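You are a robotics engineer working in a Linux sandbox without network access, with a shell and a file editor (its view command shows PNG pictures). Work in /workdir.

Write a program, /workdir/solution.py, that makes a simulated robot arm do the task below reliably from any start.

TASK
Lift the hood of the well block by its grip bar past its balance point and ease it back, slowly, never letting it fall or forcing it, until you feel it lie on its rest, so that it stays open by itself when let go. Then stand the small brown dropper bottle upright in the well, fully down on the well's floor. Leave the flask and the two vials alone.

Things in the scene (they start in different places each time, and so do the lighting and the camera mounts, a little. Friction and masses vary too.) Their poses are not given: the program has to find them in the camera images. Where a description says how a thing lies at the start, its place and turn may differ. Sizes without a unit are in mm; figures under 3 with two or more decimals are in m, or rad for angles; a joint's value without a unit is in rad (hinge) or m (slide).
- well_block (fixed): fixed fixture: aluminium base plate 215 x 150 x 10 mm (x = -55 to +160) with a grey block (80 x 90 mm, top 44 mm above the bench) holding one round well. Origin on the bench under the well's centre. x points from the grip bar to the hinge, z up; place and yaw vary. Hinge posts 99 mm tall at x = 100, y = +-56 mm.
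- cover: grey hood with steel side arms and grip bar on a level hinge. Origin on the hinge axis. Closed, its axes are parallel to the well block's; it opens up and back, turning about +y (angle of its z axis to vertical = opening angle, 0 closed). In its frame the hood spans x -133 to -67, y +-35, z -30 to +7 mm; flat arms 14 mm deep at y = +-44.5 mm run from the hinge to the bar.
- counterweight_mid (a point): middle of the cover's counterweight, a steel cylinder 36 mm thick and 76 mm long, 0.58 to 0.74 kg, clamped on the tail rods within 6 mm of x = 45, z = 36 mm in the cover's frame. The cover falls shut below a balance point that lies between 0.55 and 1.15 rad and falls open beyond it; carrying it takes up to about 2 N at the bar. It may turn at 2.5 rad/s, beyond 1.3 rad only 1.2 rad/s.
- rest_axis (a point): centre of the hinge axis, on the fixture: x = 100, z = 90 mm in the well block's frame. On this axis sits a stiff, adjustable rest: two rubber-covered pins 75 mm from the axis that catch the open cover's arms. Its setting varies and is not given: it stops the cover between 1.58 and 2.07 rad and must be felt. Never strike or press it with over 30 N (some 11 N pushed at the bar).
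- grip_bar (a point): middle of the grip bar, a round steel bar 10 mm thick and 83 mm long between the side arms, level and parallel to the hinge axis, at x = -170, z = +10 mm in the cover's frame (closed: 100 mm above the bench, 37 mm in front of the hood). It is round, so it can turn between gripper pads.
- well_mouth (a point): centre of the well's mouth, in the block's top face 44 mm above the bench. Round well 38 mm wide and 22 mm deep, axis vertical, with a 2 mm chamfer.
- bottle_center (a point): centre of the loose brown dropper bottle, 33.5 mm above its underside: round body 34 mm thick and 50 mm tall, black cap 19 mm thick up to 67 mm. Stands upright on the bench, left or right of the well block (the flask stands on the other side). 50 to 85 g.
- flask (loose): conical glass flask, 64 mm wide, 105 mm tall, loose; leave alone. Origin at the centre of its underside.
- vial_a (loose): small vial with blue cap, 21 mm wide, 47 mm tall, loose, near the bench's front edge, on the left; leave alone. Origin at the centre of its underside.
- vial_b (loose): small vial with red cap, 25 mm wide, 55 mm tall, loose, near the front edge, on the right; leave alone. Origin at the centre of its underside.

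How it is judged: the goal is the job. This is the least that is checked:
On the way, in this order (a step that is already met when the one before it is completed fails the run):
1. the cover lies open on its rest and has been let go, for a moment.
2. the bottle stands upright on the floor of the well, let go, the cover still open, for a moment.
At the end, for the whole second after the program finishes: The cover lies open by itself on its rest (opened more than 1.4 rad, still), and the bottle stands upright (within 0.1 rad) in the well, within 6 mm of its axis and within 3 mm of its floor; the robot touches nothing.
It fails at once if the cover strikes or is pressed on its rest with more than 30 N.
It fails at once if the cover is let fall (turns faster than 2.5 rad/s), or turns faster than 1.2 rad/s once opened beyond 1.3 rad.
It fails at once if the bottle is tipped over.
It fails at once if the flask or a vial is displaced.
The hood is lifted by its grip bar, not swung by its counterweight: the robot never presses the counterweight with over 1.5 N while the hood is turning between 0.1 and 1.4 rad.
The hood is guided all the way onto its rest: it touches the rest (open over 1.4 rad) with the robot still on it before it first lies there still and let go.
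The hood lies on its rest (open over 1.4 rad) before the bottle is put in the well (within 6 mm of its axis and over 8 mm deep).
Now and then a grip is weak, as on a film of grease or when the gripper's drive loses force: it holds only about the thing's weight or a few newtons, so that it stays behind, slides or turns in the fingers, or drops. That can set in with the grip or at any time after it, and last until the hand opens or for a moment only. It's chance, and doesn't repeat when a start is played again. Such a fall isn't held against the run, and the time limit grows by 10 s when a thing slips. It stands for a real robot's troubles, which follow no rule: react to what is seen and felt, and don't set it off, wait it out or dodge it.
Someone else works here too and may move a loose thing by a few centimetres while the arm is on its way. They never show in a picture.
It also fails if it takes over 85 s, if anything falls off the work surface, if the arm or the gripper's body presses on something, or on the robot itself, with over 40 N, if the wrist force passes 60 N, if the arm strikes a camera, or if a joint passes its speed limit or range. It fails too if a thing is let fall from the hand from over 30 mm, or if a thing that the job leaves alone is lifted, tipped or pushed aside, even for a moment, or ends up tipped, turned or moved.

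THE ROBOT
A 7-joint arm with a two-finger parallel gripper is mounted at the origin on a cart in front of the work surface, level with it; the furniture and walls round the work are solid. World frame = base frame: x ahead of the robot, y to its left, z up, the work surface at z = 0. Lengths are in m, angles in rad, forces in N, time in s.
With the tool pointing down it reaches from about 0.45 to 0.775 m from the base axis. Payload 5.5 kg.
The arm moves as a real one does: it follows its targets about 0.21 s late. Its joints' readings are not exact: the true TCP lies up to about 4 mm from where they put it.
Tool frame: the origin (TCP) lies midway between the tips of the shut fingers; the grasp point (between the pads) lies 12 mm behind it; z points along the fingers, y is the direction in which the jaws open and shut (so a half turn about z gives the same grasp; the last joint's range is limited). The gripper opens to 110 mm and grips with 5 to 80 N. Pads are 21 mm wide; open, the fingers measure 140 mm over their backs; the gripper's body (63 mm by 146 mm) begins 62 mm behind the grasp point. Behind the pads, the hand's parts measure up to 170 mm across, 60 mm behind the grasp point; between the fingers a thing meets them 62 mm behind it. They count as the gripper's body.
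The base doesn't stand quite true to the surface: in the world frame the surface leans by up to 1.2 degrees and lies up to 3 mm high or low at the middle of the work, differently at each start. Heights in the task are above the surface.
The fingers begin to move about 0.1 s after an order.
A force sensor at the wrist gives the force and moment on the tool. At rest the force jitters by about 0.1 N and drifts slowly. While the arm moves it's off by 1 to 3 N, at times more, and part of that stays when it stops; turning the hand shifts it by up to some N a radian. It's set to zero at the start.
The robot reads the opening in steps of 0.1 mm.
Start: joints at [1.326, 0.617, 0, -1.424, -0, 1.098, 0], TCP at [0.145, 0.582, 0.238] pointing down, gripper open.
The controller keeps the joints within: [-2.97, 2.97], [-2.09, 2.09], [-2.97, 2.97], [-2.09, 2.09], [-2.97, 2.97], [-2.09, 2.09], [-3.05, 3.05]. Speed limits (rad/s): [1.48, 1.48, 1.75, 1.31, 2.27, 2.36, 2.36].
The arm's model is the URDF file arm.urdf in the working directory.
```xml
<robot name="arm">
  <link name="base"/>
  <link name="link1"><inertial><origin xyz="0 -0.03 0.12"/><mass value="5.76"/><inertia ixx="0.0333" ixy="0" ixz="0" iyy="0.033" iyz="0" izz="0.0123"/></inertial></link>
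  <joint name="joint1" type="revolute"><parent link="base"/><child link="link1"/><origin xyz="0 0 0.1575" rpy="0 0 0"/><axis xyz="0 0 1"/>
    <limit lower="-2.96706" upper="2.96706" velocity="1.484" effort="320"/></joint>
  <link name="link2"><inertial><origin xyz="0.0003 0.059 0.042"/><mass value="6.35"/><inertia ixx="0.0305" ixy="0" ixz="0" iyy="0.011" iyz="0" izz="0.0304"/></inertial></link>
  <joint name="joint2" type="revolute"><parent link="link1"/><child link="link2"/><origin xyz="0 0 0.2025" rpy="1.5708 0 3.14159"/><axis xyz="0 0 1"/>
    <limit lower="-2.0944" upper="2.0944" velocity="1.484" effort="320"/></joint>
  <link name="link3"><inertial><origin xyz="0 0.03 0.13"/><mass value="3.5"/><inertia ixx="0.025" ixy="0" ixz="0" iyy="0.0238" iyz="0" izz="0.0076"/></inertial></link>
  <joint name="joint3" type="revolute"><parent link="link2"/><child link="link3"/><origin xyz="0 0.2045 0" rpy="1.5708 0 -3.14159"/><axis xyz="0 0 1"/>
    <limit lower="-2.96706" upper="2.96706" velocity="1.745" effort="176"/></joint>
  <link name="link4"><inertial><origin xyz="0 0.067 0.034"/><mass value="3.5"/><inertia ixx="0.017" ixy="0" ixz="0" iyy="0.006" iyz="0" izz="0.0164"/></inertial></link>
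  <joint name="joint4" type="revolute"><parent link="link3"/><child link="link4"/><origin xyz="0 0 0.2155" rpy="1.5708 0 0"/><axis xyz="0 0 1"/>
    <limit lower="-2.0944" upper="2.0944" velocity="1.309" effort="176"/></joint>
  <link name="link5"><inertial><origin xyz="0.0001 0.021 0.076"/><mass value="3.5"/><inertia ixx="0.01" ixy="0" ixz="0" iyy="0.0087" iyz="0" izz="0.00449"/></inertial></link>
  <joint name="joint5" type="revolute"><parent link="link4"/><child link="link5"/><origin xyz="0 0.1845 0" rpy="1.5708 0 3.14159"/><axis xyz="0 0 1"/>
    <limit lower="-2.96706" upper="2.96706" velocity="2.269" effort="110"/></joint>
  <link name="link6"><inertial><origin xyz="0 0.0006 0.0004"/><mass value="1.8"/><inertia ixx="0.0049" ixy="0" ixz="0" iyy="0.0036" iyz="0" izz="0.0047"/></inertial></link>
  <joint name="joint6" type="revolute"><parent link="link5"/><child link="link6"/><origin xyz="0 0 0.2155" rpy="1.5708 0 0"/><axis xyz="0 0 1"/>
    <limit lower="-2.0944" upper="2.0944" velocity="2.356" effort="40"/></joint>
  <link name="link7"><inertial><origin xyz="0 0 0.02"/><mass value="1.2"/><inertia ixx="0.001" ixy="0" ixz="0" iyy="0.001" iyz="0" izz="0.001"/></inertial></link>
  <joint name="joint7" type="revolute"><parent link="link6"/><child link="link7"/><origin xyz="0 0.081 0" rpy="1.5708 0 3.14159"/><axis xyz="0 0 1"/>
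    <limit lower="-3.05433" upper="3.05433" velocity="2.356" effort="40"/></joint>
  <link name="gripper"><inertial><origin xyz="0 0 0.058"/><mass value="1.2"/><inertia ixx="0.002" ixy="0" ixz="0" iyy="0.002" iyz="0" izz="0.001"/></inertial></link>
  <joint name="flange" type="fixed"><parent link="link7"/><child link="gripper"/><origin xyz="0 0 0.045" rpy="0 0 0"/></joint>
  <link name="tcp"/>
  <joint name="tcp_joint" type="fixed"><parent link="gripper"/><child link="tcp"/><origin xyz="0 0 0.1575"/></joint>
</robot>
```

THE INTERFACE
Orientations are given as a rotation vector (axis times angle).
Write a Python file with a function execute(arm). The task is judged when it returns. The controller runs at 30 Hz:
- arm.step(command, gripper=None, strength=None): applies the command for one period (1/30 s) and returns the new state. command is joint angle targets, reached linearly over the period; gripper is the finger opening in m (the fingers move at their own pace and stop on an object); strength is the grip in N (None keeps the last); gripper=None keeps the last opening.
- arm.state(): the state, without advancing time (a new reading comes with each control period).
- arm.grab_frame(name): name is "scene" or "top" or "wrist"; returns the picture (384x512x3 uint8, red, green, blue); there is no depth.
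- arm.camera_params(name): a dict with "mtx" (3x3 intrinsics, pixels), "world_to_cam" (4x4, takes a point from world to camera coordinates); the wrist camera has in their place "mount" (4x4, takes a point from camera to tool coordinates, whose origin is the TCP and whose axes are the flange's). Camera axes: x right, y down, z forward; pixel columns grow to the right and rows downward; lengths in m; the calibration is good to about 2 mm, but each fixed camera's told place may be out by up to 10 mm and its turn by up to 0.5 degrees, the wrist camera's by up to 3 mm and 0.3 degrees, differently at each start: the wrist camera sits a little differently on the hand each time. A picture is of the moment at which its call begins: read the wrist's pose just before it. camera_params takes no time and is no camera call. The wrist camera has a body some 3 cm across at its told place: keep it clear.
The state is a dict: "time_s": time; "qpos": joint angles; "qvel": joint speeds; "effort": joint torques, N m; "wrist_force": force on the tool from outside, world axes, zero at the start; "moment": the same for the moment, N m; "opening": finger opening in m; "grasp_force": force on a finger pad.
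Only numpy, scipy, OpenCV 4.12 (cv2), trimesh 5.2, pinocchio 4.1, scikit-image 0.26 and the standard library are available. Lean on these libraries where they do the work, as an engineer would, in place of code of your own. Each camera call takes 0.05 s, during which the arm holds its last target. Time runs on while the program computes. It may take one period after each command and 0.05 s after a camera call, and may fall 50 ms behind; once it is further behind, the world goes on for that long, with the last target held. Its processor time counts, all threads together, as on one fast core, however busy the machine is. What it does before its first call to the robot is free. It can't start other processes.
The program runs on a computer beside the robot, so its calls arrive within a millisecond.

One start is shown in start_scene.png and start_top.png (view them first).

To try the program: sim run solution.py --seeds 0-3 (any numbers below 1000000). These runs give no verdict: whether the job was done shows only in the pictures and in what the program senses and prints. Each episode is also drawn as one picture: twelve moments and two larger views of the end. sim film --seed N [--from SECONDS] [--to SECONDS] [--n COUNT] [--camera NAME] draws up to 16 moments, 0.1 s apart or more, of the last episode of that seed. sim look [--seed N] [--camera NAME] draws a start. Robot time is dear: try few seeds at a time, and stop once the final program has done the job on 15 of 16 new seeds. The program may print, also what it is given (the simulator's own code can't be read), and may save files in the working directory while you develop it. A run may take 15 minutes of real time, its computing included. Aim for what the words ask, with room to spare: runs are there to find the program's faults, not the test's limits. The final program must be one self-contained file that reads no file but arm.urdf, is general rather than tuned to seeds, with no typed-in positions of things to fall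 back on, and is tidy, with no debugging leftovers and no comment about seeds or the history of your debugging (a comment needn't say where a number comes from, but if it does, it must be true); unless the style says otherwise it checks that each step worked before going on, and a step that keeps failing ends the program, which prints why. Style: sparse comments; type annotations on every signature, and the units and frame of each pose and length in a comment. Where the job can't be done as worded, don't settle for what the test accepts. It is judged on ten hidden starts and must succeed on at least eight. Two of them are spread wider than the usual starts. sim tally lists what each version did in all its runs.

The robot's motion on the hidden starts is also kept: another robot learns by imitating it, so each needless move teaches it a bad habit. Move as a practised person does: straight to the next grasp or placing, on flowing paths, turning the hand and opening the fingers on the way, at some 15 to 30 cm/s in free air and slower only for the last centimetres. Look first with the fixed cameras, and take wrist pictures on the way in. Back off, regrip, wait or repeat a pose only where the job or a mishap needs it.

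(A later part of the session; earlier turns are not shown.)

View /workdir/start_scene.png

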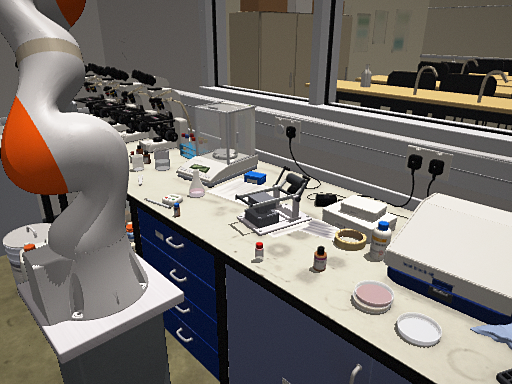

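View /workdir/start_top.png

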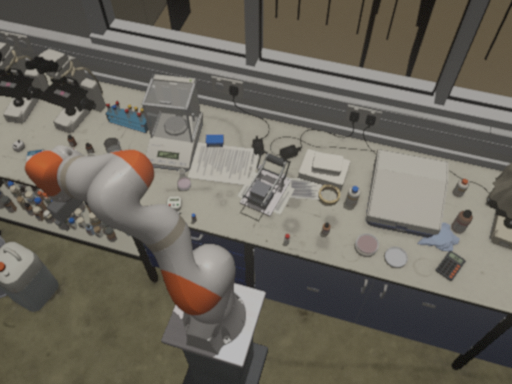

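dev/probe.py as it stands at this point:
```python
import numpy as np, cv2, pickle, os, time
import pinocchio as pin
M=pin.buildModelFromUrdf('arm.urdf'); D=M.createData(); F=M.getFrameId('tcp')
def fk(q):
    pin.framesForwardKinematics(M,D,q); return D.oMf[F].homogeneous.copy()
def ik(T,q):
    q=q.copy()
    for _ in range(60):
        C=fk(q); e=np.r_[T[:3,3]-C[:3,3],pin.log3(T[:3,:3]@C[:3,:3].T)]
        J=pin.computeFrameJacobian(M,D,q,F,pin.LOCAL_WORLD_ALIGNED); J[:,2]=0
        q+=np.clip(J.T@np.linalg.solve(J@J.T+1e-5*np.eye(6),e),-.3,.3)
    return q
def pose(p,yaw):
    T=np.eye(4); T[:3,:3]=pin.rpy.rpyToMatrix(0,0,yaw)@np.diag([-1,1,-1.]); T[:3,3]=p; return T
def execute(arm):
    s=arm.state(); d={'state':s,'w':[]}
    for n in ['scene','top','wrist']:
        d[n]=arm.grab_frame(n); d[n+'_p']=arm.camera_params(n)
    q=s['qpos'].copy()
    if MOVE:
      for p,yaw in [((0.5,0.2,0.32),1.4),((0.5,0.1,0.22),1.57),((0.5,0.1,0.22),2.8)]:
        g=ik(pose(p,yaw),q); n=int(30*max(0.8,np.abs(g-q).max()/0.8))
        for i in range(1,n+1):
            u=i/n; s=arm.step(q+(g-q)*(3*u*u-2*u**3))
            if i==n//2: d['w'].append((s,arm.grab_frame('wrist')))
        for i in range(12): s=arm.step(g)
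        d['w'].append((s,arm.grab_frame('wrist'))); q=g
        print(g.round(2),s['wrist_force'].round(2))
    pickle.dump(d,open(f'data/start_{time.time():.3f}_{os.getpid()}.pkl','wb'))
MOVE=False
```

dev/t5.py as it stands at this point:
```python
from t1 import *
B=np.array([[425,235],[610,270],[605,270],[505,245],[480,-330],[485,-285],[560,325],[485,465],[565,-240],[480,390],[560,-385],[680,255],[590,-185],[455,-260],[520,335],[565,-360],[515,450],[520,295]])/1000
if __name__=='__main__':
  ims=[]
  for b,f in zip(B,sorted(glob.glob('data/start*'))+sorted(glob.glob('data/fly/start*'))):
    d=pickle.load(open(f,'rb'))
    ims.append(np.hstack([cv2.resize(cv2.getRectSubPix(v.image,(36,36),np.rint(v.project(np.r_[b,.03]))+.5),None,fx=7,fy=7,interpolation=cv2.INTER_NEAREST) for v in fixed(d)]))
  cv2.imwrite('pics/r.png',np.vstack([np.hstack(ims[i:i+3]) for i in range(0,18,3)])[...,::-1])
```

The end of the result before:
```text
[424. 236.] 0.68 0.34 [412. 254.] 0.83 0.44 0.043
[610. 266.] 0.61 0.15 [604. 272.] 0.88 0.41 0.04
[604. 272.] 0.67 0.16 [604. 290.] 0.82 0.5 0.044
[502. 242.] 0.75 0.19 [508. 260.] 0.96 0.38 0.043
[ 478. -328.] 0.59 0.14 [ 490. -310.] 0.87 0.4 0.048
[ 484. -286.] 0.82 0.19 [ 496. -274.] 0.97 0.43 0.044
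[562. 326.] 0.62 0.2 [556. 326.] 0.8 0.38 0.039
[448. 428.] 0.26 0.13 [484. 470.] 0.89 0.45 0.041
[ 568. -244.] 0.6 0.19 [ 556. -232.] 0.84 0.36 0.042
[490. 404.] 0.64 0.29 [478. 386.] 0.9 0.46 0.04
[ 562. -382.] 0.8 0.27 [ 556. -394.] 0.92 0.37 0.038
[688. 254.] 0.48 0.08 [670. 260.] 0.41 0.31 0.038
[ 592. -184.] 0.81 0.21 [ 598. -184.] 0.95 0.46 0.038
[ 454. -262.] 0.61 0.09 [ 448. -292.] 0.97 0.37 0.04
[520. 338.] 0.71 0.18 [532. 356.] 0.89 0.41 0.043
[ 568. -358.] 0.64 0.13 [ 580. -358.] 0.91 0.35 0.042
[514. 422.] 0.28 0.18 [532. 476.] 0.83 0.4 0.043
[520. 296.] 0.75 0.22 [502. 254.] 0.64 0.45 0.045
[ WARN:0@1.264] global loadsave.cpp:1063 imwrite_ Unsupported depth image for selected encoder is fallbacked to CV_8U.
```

```bash
cd /workdir; cat > dev/log.py <<'E'


class _Log:
    def __init__(s, arm): s.a=arm; s.rows=[]; s.pics=[]; s.par={}; s.last=None; s.g=None
    def state(s): s.last=s.a.state(); return s.last
    def step(s,c,gripper=None,strength=None):
        s.last=s.a.step(c,gripper=gripper,strength=strength); s.g=gripper if gripper is not None else s.g; s.rows.append((np.array(c),s.g,s.last)); return s.last
    def camera_params(s,n): s.par[n]=s.a.camera_params(n); return s.par[n]
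    def grab_frame(s,n): st=s.last; im=s.a.grab_frame(n); s.pics.append((n,st,im)); return im
_execute=execute
def execute(arm):
    import pickle,time,os
    L=_Log(arm)
    try: _execute(L)
    finally:
        tag='%.6f'%abs(L.par['top']['world_to_cam'][0,3]); print('log',tag)
        pickle.dump(dict(rows=L.rows,pics=L.pics,par=L.par),open(f'logs/{tag}.pkl','wb'))
E
mkdir -p logs; cp dev/vis.py dev/exp.py; cat >> dev/exp.py <<'E'

from scipy.interpolate import BSpline
M=pin.buildModelFromUrdf('arm.urdf'); D=M.createData(); FR=M.getFrameId('tcp')
def fk(q):
    pin.framesForwardKinematics(M,D,q); return D.oMf[FR].homogeneous.copy()
def tcp_of(a):
    T=pose(a[:3],(a[3],a[4],0))@pose(turn=Z*a[5])@np.diag([-1,1,-1,1.])@pose(Z*.012); return T
class R:
    def __init__(s,arm):
        s.arm=arm; s.st=arm.state(); s.q=s.st['qpos'].copy(); s.aim=np.r_[apply(fk(s.q),-.012*Z),0,0,s.q[0]-s.q[6]]; s.mount=arm.camera_params('wrist')['mount']
    def go(s,a,g=None,f=None):
        T=tcp_of(a); q=s.q.copy()
        for _ in range(3):
            C=fk(q); e=np.r_[T[:3,3]-C[:3,3],pin.log3(T[:3,:3]@C[:3,:3].T)]
            J=pin.computeFrameJacobian(M,D,q,FR,pin.LOCAL_WORLD_ALIGNED); J[:,2]=0
            q+=J.T@np.linalg.solve(J@J.T+1e-5*np.eye(6),e)
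        s.q=q; s.aim=np.array(a); s.st=s.arm.step(q,gripper=g,strength=f)
    def look(s,n='wrist'):
        p=s.arm.camera_params(n); cam=fk(s.st['qpos'])@s.mount if n=='wrist' else np.linalg.inv(p['world_to_cam'])
        return View(s.arm.grab_frame(n),p['mtx'],cam)
    def glide(s,pts,att,v=.25,g=None):
        pts=np.vstack([s.aim[:3],pts]); k=min(3,len(pts)-1); P=BSpline(np.r_[[0]*k,np.linspace(0,1,len(pts)-k+1),[1]*k],pts,k)(np.linspace(0,1,200))
        L=np.r_[0,np.cumsum(np.linalg.norm(np.diff(P,axis=0),axis=1))]; a0=s.aim[3:].copy(); d=0;sp=0; s.shift=np.zeros(6); off=np.zeros(6); o2=np.zeros(6)
        while d<L[-1] or np.abs(off-s.shift).max()>2e-4:
            sp=min(sp+.6/30,v,.015+2.5*(L[-1]-d)); d=min(L[-1],d+sp/30); u=min(1,d/L[-1]/.85); u=u*u*(3-2*u)
            o2+=.3*(s.shift-o2); off+=.3*(o2-off)
            s.go(np.r_[[np.interp(d,L,P[:,i]) for i in range(3)],a0+(np.array(att)-a0)*u]+off,g); yield L[-1]-d
def execute(arm):
    np.set_printoptions(suppress=True,precision=4,linewidth=150)
    r=R(arm); views=[r.look('top'),r.look('scene')]; v=r.look(); v.camera=r.mount; m=finger_model(r.st['opening'])
    w=np.arange(-.004,.0041,.0008); S=np.array([(x,y,z,0,0,0) for x in w for y in w for z in w])
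    G,q=fit_edges(v,lambda F:outline(m,v.eye(F),0.001),np.eye(4),np.full(6,.003),S); r.mount=np.linalg.inv(G)@r.mount
    F,_=find_fixture(views); P=grid(np.arange(.34,.78,.006),np.arange(-.58,.58,.006)); b=P[sum(bottle_likeness(v,P) for v in views).argmax()]
    def bar(F,th): return np.r_[apply(F@pose(HINGE,Y*th),[-.17,0,.01]),0,0,np.arctan2(F[1,0],F[0,0])+np.pi/2]
    g=bar(F,0); m=fixture_model(0); marks=[.16,.11,.06]
    S=np.array([(x,y,0,0,0,a) for x in np.arange(-.02,.021,.0025) for y in np.arange(-.02,.021,.0025) for a in np.arange(-.09,.1,.03)])
    for left in r.glide([(r.aim[:3]+g[:3])/2+[.05,.03,.06],g[:3]+Z*.13,g[:3]+Z*.06,g[:3]],g[3:],g=.036):
        if marks and left<marks[0]:
            marks.pop(0); v=r.look(); F,q=fit_edges(v,lambda F:outline(m,v.eye(F),.005),F,np.array([.01,.01,.005,.012,.012,.05]),S); S=None
            print(r.st['time_s'],F[:3,3],pin.log3(F[:3,:3]),q); r.shift=bar(F,0)-g
    for _ in range(8): r.go(r.aim)
    f0=r.st['wrist_force']
    for _ in range(20): r.go(r.aim,0.0,15)
    print(r.st['opening'],r.st['wrist_force']-f0)
    th=0;w=0;dr=0;hist=[]
    while th<2.12:
        w=min(w+1/30,.55,.06+3*max(0,1.48-th)); th+=w/30
        a=bar(F,th); rad=unit(a[:3]-apply(F,HINGE)); tan=np.cross(F[:3,1],rad); f=r.st['wrist_force']-f0
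        fr=f@rad; dr+=np.sign(fr)*max(0,abs(fr)-2)*.0002/30; a[:3]+=dr*rad; a[4]=-.1*th; r.go(a)
        if th>1.52:
            hist.append(f@tan)
            if len(hist)>6 and hist[-1]<np.median(hist[-30:])-2.0: print('contact',th,r.st['time_s'],dr); break
    for _ in range(20): r.go(r.aim)
    r.look()
    for _ in range(15): r.go(r.aim,.036)
    a=r.aim[:3].copy(); yaw=np.arctan2(b[1],b[0])+2.8; marks=[.16,.12,.08,.04,.02]
    for left in r.glide([a+Z*.05,a+Z*.06-.1*X,b+Z*.3,b+Z*.15,b+Z*.1],[0,0,yaw],g=.06):
        if marks and left<marks[0]: marks.pop(0); r.look()
    for _ in range(10): r.go(r.aim)
    r.look(); a=r.aim[:3].copy(); c=F[:3,3]; yaw=np.arctan2(c[1],c[0])+2.95
    for left in r.glide([a+Z*.07,c+Z*.17,c+Z*.1],[0,0,yaw]): pass
    for _ in range(10): r.go(r.aim)
    r.look()
E
cat dev/log.py >> dev/exp.py; sim run dev/exp.py --seeds 3-4
```

```text
seed 3: ran (26.69 s, 0.53 s of it while the program computed)
  peaks (forces smoothed over 0.04 s; joint_speed as a share of its limit): {'wrist_N': 24.17, 'joint_speed': 0.46}; upsets: ['bottle was moved 25 mm at 4.3 s']
  printed:
      first 0.56 second 0.4 [0.06 0.06] [15.  3. 12.  9.] [0.61 0.56] 3.2417 [ 0.5626  0.0239 -0.0023] [ 0.0027 -0.0252  0.0451] 0.5116822429906542
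    3.4917 [ 0.5627  0.0236 -0.0022] [ 0.0008 -0.0293  0.0419] 0.5370786516853933
    3.7417 [ 0.5626  0.0233 -0.0024] [ 0.0019 -0.03    0.0413] 0.6174496644295302
    0.009489999999999998 [-6.3339 -0.365   6.9262]
    contact 2.0347908885746864 18.2583 0.0030948201820305845
    log 0.146587
seed 4: ran (25.62 s, 0.42 s of it while the program computed)
  peaks (forces smoothed over 0.04 s; joint_speed as a share of its limit): {'wrist_N': 20.9, 'joint_speed': 0.59}
  printed:
      first 0.64 second 0.35 [-0.28 -0.32] [ 6. -6. 15. 12.] [0.67 0.65] 2.7417 [0.5711 0.1186 0.0013] [-0.0209  0.0125 -0.2559] 0.631578947368421
    2.9917 [0.5707 0.119  0.0033] [-0.0204  0.0107 -0.2541] 0.6094527363184079
    3.275 [0.5711 0.1183 0.0015] [-0.0102  0.0055 -0.2558] 0.684931506849315
    0.009489999999999998 [-5.3461  0.9505  6.0643]
    contact 2.020790888574688 17.525 0.0029146174283824267
    log 0.139837
seed 3 drawn, picture: /workdir/pics/film_22_3.png
seed 4 drawn, picture: /workdir/pics/film_22_4.png
2 run
```

```bash
cd /workdir; cat > dev/plot.py <<'E'
import sys,pickle,numpy as np,cv2; sys.path.insert(0,'dev')
from probe import fk
def plot(t,series,W=1500,H=230):
    out=[]
    for name,y in series:
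        y=np.array(y).reshape(len(t),-1); im=np.full((H,W,3),255,np.uint8); lo,hi=y.min(),y.max()+1e-9
        fx=lambda t_:60+(t_-t[0])/(t[-1]-t[0])*(W-70); fy=lambda v:H-15-(v-lo)/(hi-lo)*(H-30)
        for s in range(int(t[0])+1,int(t[-1])+1): cv2.line(im,(int(fx(s)),0),(int(fx(s)),H),(225,)*3); cv2.putText(im,str(s),(int(fx(s)),H-2),0,.4,(0,0,0))
        for v in np.linspace(lo,hi,6): cv2.line(im,(60,int(fy(v))),(W,int(fy(v))),(225,)*3); cv2.putText(im,'%.3g'%v,(2,int(fy(v))+4),0,.4,(0,0,0))
        for i in range(y.shape[1]): cv2.polylines(im,[np.c_[fx(t),fy(y[:,i])].astype(np.int32)],False,[(0,0,220),(0,160,0),(220,0,0),(0,0,0)][i%4],1,cv2.LINE_AA)
        cv2.putText(im,name,(70,14),0,.5,(0,0,0)); out.append(im)
    return np.vstack(out)
def load(tag,a=0,b=99):
    d=pickle.load(open(f'logs/{tag}.pkl','rb')); R=[r for r in d['rows'] if a<=r[2]['time_s']<=b]; g=lambda k:np.array([r[2][k] for r in R])
    return d,g,np.array([fk(r[0])[:3,3] for r in R]),np.array([fk(r[2]['qpos'])[:3,3] for r in R])
if __name__=='__main__':
    d,g,C,P=load(sys.argv[1],*map(float,sys.argv[2:])); t=g('time_s'); sp=lambda P:np.linalg.norm(np.gradient(P,t,axis=0),axis=1)
    cv2.imwrite('pics/p.png',plot(t,[('speed cmd/act',np.c_[sp(C),sp(P)]),('z',np.c_[C[:,2],P[:,2]]),('force',g('wrist_force')),('moment',g('moment')),('grasp',g('grasp_force')),('open',g('opening'))]))
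E
python dev/plot.py 0.146587; python - <<'E'
import sys; sys.path.insert(0,'dev')
from plot import *
np.set_printoptions(suppress=True,precision=2,linewidth=150)
d,g,C,P=load('0.146587',17.6,19.2)
print(np.c_[g('time_s'),C[:,[0,2]]*1000,P[:,[0,2]]*1000,g('wrist_force'),g('grasp_force'),g('opening')*1000])
ims=[p[2] for tag in('0.146587','0.139837') for p in pickle.load(open(f'logs/{tag}.pkl','rb'))['pics'] if p[0]=='wrist']
print(len(ims)); ims=[ims[i] for i in (1,3,4,5,7,9,10,11,15,16,22,23)]
cv2.imwrite('pics/r.png',np.vstack([np.hstack(ims[i:i+4]) for i in range(0,12,4)])[...,::-1])
E
```

View /workdir/pics/p.png

View /workdir/pics/r.png

View /workdir/pics/film_22_3.png

```text
[[ 17.62 738.29 234.53 736.31 235.36  -0.06   4.42  -1.59  15.     9.49]
 [ 17.66 738.6  234.37 736.62 235.21  -0.14   4.27  -1.05  14.99   9.49]
 [ 17.69 738.92 234.22 736.95 235.07   0.22   4.53  -1.25  14.99   9.49]
 [ 17.73 739.23 234.07 737.26 234.91   0.39   4.63  -1.26  14.99   9.49]
 [ 17.76 739.54 233.91 737.57 234.76   0.89   4.76  -1.18  14.99   9.49]
 [ 17.79 739.85 233.76 737.9  234.62   0.24   4.97  -1.39  14.99   9.49]
 [ 17.82 740.16 233.6  738.2  234.46   0.03   5.05  -1.73  14.99   9.49]
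 [ 17.86 740.48 233.45 738.51 234.31   0.57   4.84  -1.04  14.99   9.49]
 [ 17.89 740.79 233.29 738.84 234.16   0.12   4.78  -1.37  14.99   9.49]
 [ 17.93 741.1  233.13 739.14 234.01   0.37   5.03  -1.25  14.99   9.49]
 [ 17.96 741.41 232.98 739.46 233.85   0.34   4.72  -0.87  14.99   9.49]
 [ 17.99 741.72 232.82 739.77 233.7    0.24   4.92  -1.34  14.99   9.49]
 [ 18.02 742.03 232.66 740.08 233.55   0.18   4.68  -1.23  14.99   9.49]
 [ 18.06 742.34 232.5  740.4  233.4    0.     4.71  -1.27  14.98   9.49]
 [ 18.09 742.65 232.34 740.71 233.24   0.09   4.95  -1.16  14.98   9.49]
 [ 18.12 742.96 232.18 741.02 233.08  -0.02   4.68  -1.24  14.98   9.49]
 [ 18.16 743.27 232.02 741.33 232.93   0.29   4.42  -0.93  14.98   9.49]
 [ 18.19 743.57 231.85 741.64 232.77  -0.32   4.39  -0.37  14.98   9.49]
 [ 18.23 743.88 231.69 741.91 232.62  -2.02   4.35   0.8   14.99   9.49]
 [ 18.26 744.19 231.53 742.16 232.46  -3.86   4.55   2.23  14.99   9.49]
 [ 18.29 744.19 231.53 742.41 232.32  -5.65   4.7    4.01  14.99   9.49]
 [ 18.32 744.19 231.53 742.64 232.19  -7.43   4.48   5.68  14.99   9.49]
 [ 18.36 744.19 231.53 742.84 232.07  -8.94   4.34   5.98  15.     9.49]
 [ 18.39 744.19 231.53 743.   231.96 -10.33   3.92   7.46  15.     9.49]
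 [ 18.43 744.19 231.53 743.14 231.89 -11.49   3.98   8.19  15.     9.49]
 [ 18.46 744.19 231.53 743.25 231.83 -12.2    4.14   8.7   15.     9.49]
 [ 18.49 744.19 231.53 743.33 231.79 -12.77   3.78   9.33  15.     9.49]
 [ 18.52 744.19 231.53 743.39 231.75 -13.24   4.13   9.69  15.     9.49]
 [ 18.56 744.19 231.53 743.43 231.73 -13.7    4.02   9.74  15.     9.49]
 [ 18.59 744.19 231.53 743.47 231.71 -13.91   3.94  10.04  15.     9.49]
 [ 18.62 744.19 231.53 743.5  231.69 -14.1    3.98  10.11  15.     9.49]
 [ 18.66 744.19 231.53 743.52 231.68 -14.3    3.96  10.17  15.     9.49]
 [ 18.69 744.19 231.53 743.53 231.67 -14.46   4.08  10.19  15.     9.49]
 [ 18.73 744.19 231.53 743.55 231.67 -14.29   4.05  10.32  15.     9.49]
 [ 18.76 744.19 231.53 743.56 231.66 -14.46   4.16  10.23  15.     9.49]
 [ 18.79 744.19 231.53 743.56 231.66 -14.59   4.16  10.3   15.     9.49]
 [ 18.82 744.19 231.53 743.57 231.65 -14.62   3.97  10.37  15.     9.49]
 [ 18.86 744.19 231.53 743.57 231.65 -14.58   4.11  10.28  15.     9.49]
 [ 18.89 744.19 231.53 743.57 231.65 -14.64   3.96  10.42  15.     9.49]
 [ 18.93 744.19 231.53 743.58 231.65 -14.76   4.13  10.53  15.     9.49]
 [ 19.01 744.19 231.53 743.58 231.65 -14.68   3.97  10.43  15.     9.49]
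 [ 19.04 744.19 231.53 743.58 231.65 -14.82   3.92  10.59  15.     9.49]
 [ 19.07 744.19 231.53 743.58 231.65 -14.75   4.13  10.33  15.     9.49]
 [ 19.11 744.19 231.53 743.77 231.53  -1.18  -0.29  -0.82   0.    14.3 ]
 [ 19.14 744.19 231.53 744.07 231.54   0.24  -0.41  -0.52   0.    23.53]
 [ 19.18 744.19 231.53 744.17 231.55  -0.03  -0.27  -0.17   0.    29.77]]
24
```

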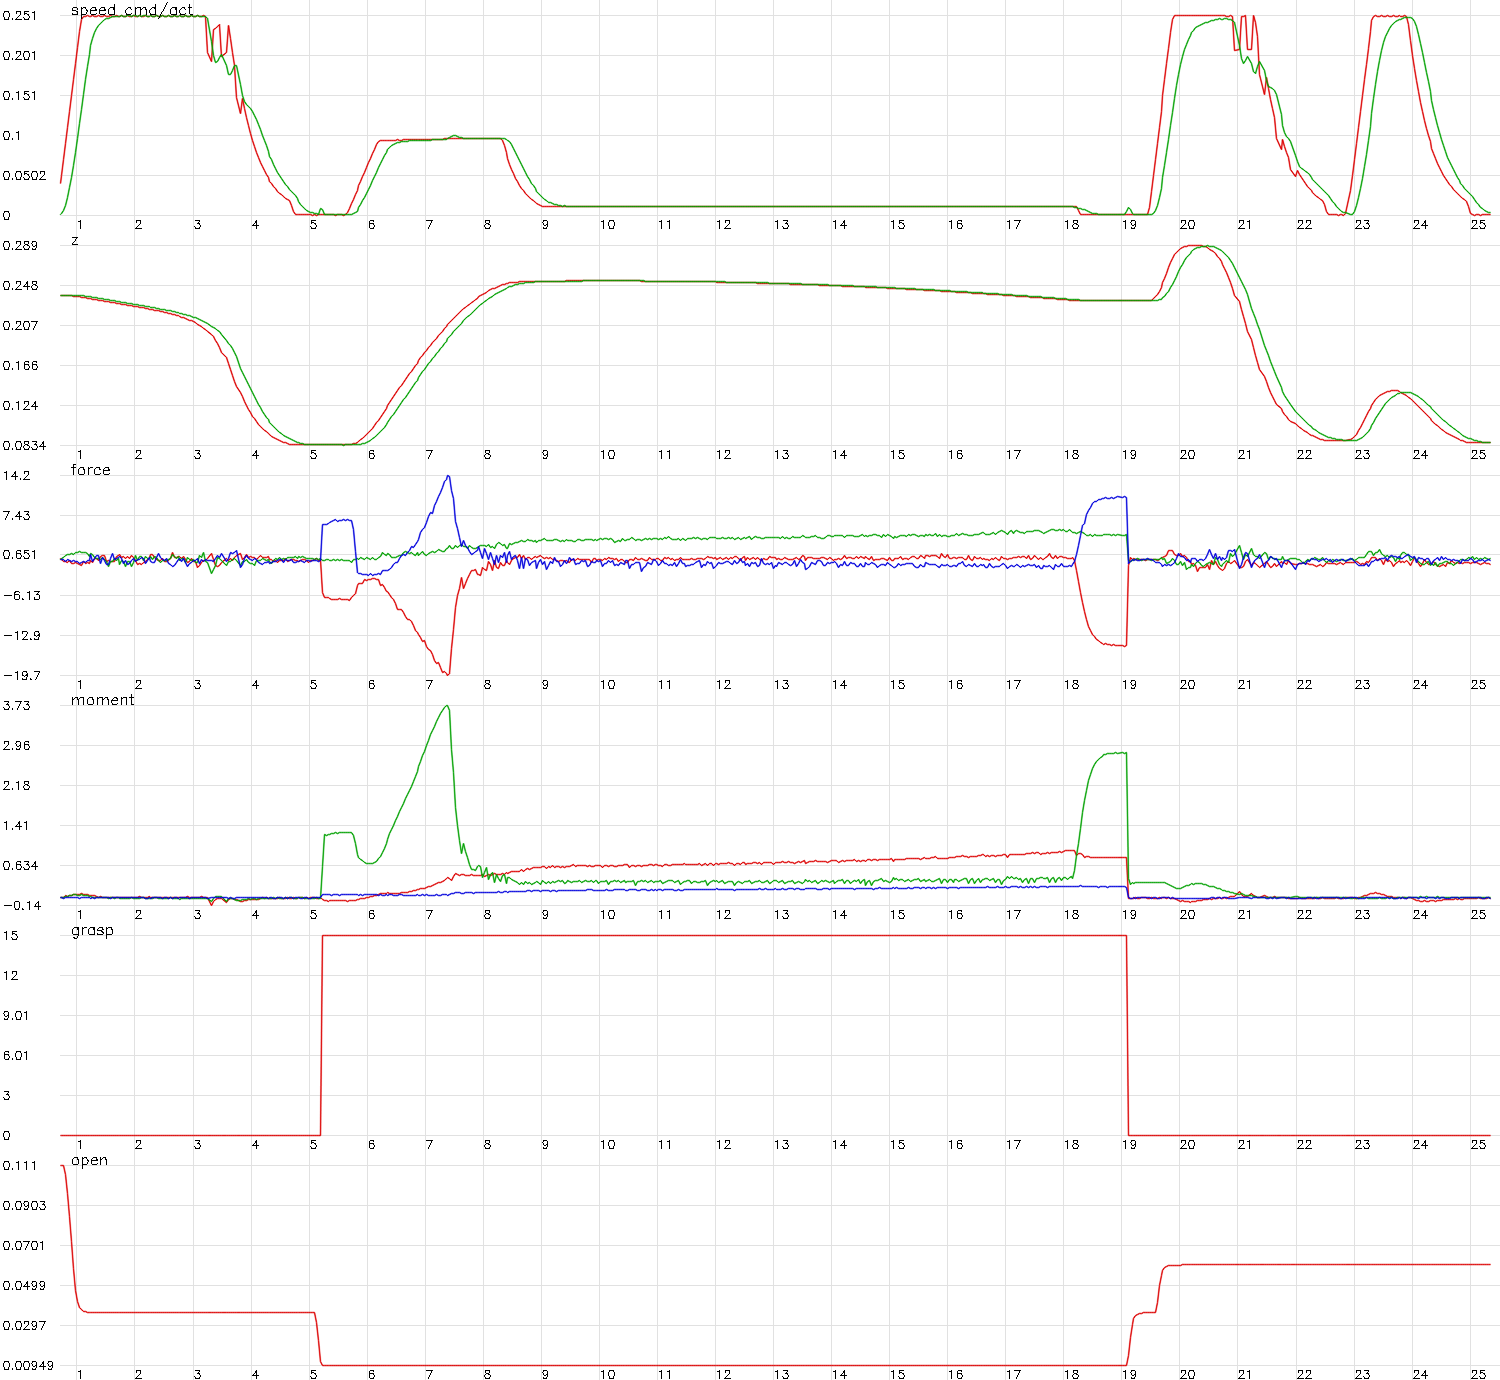

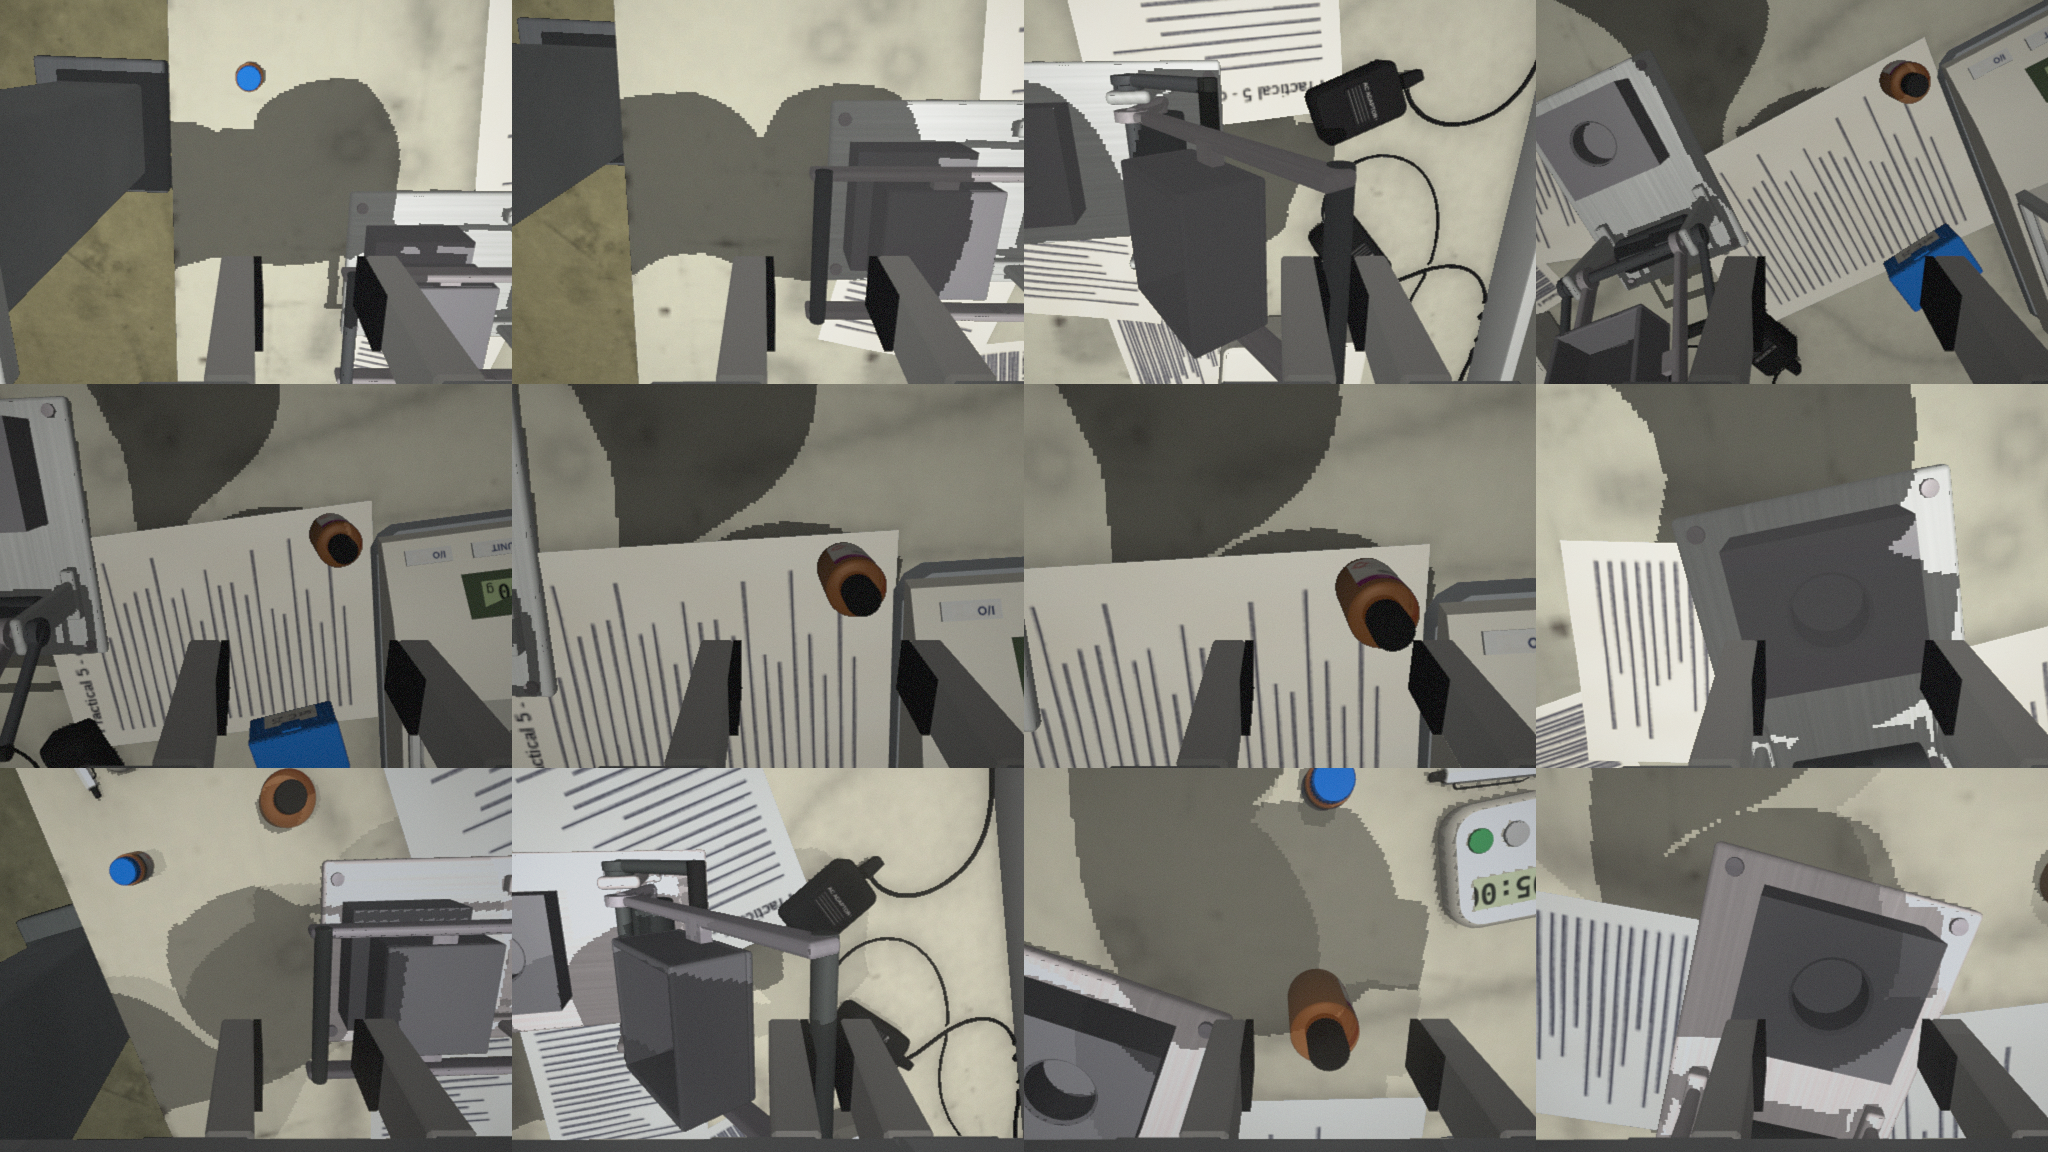

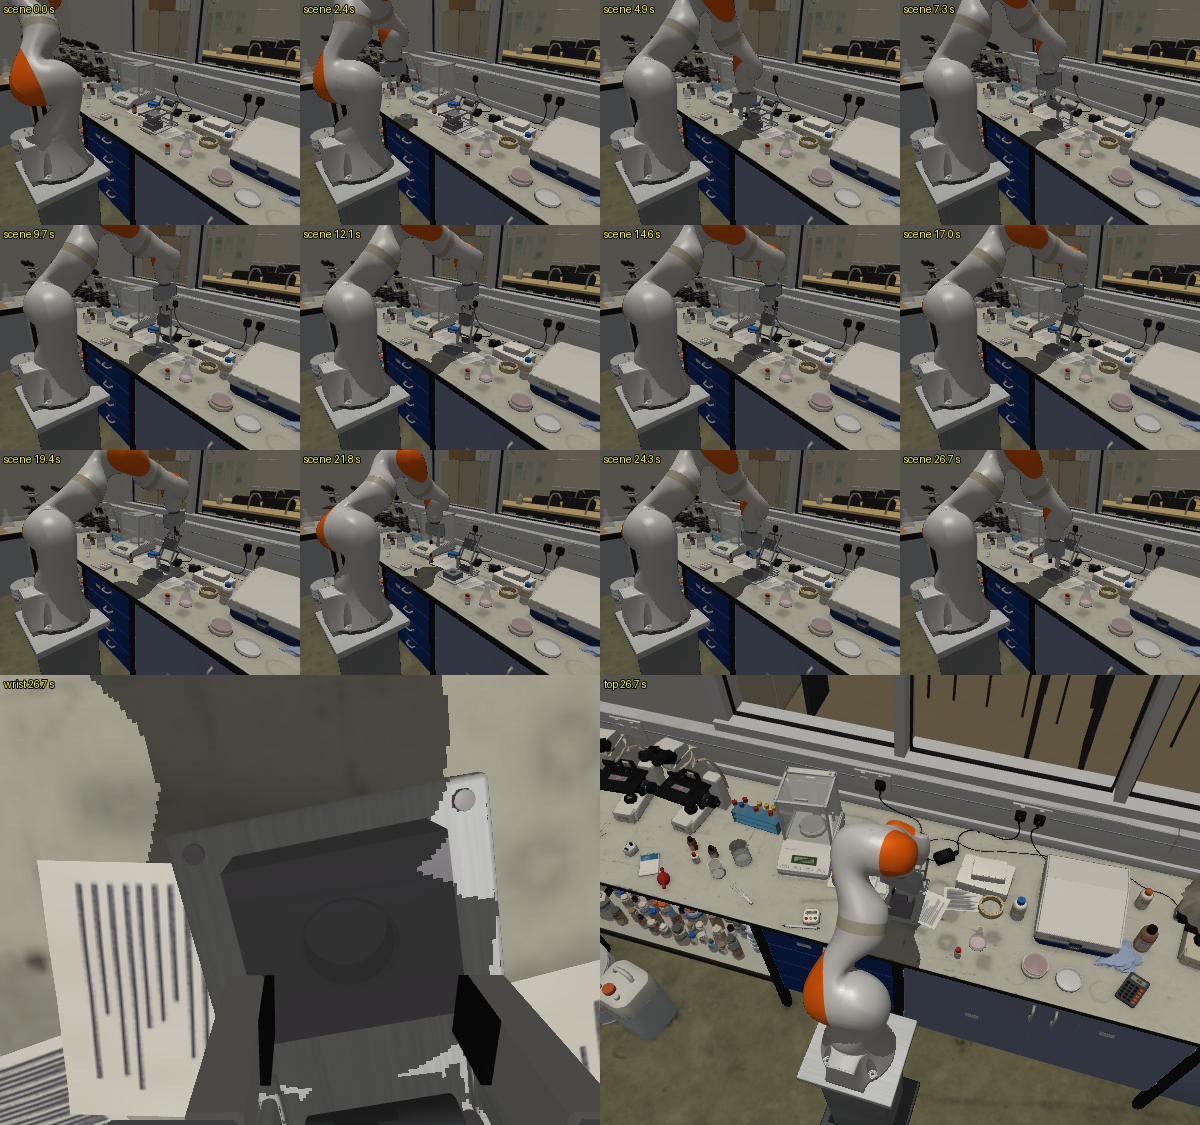

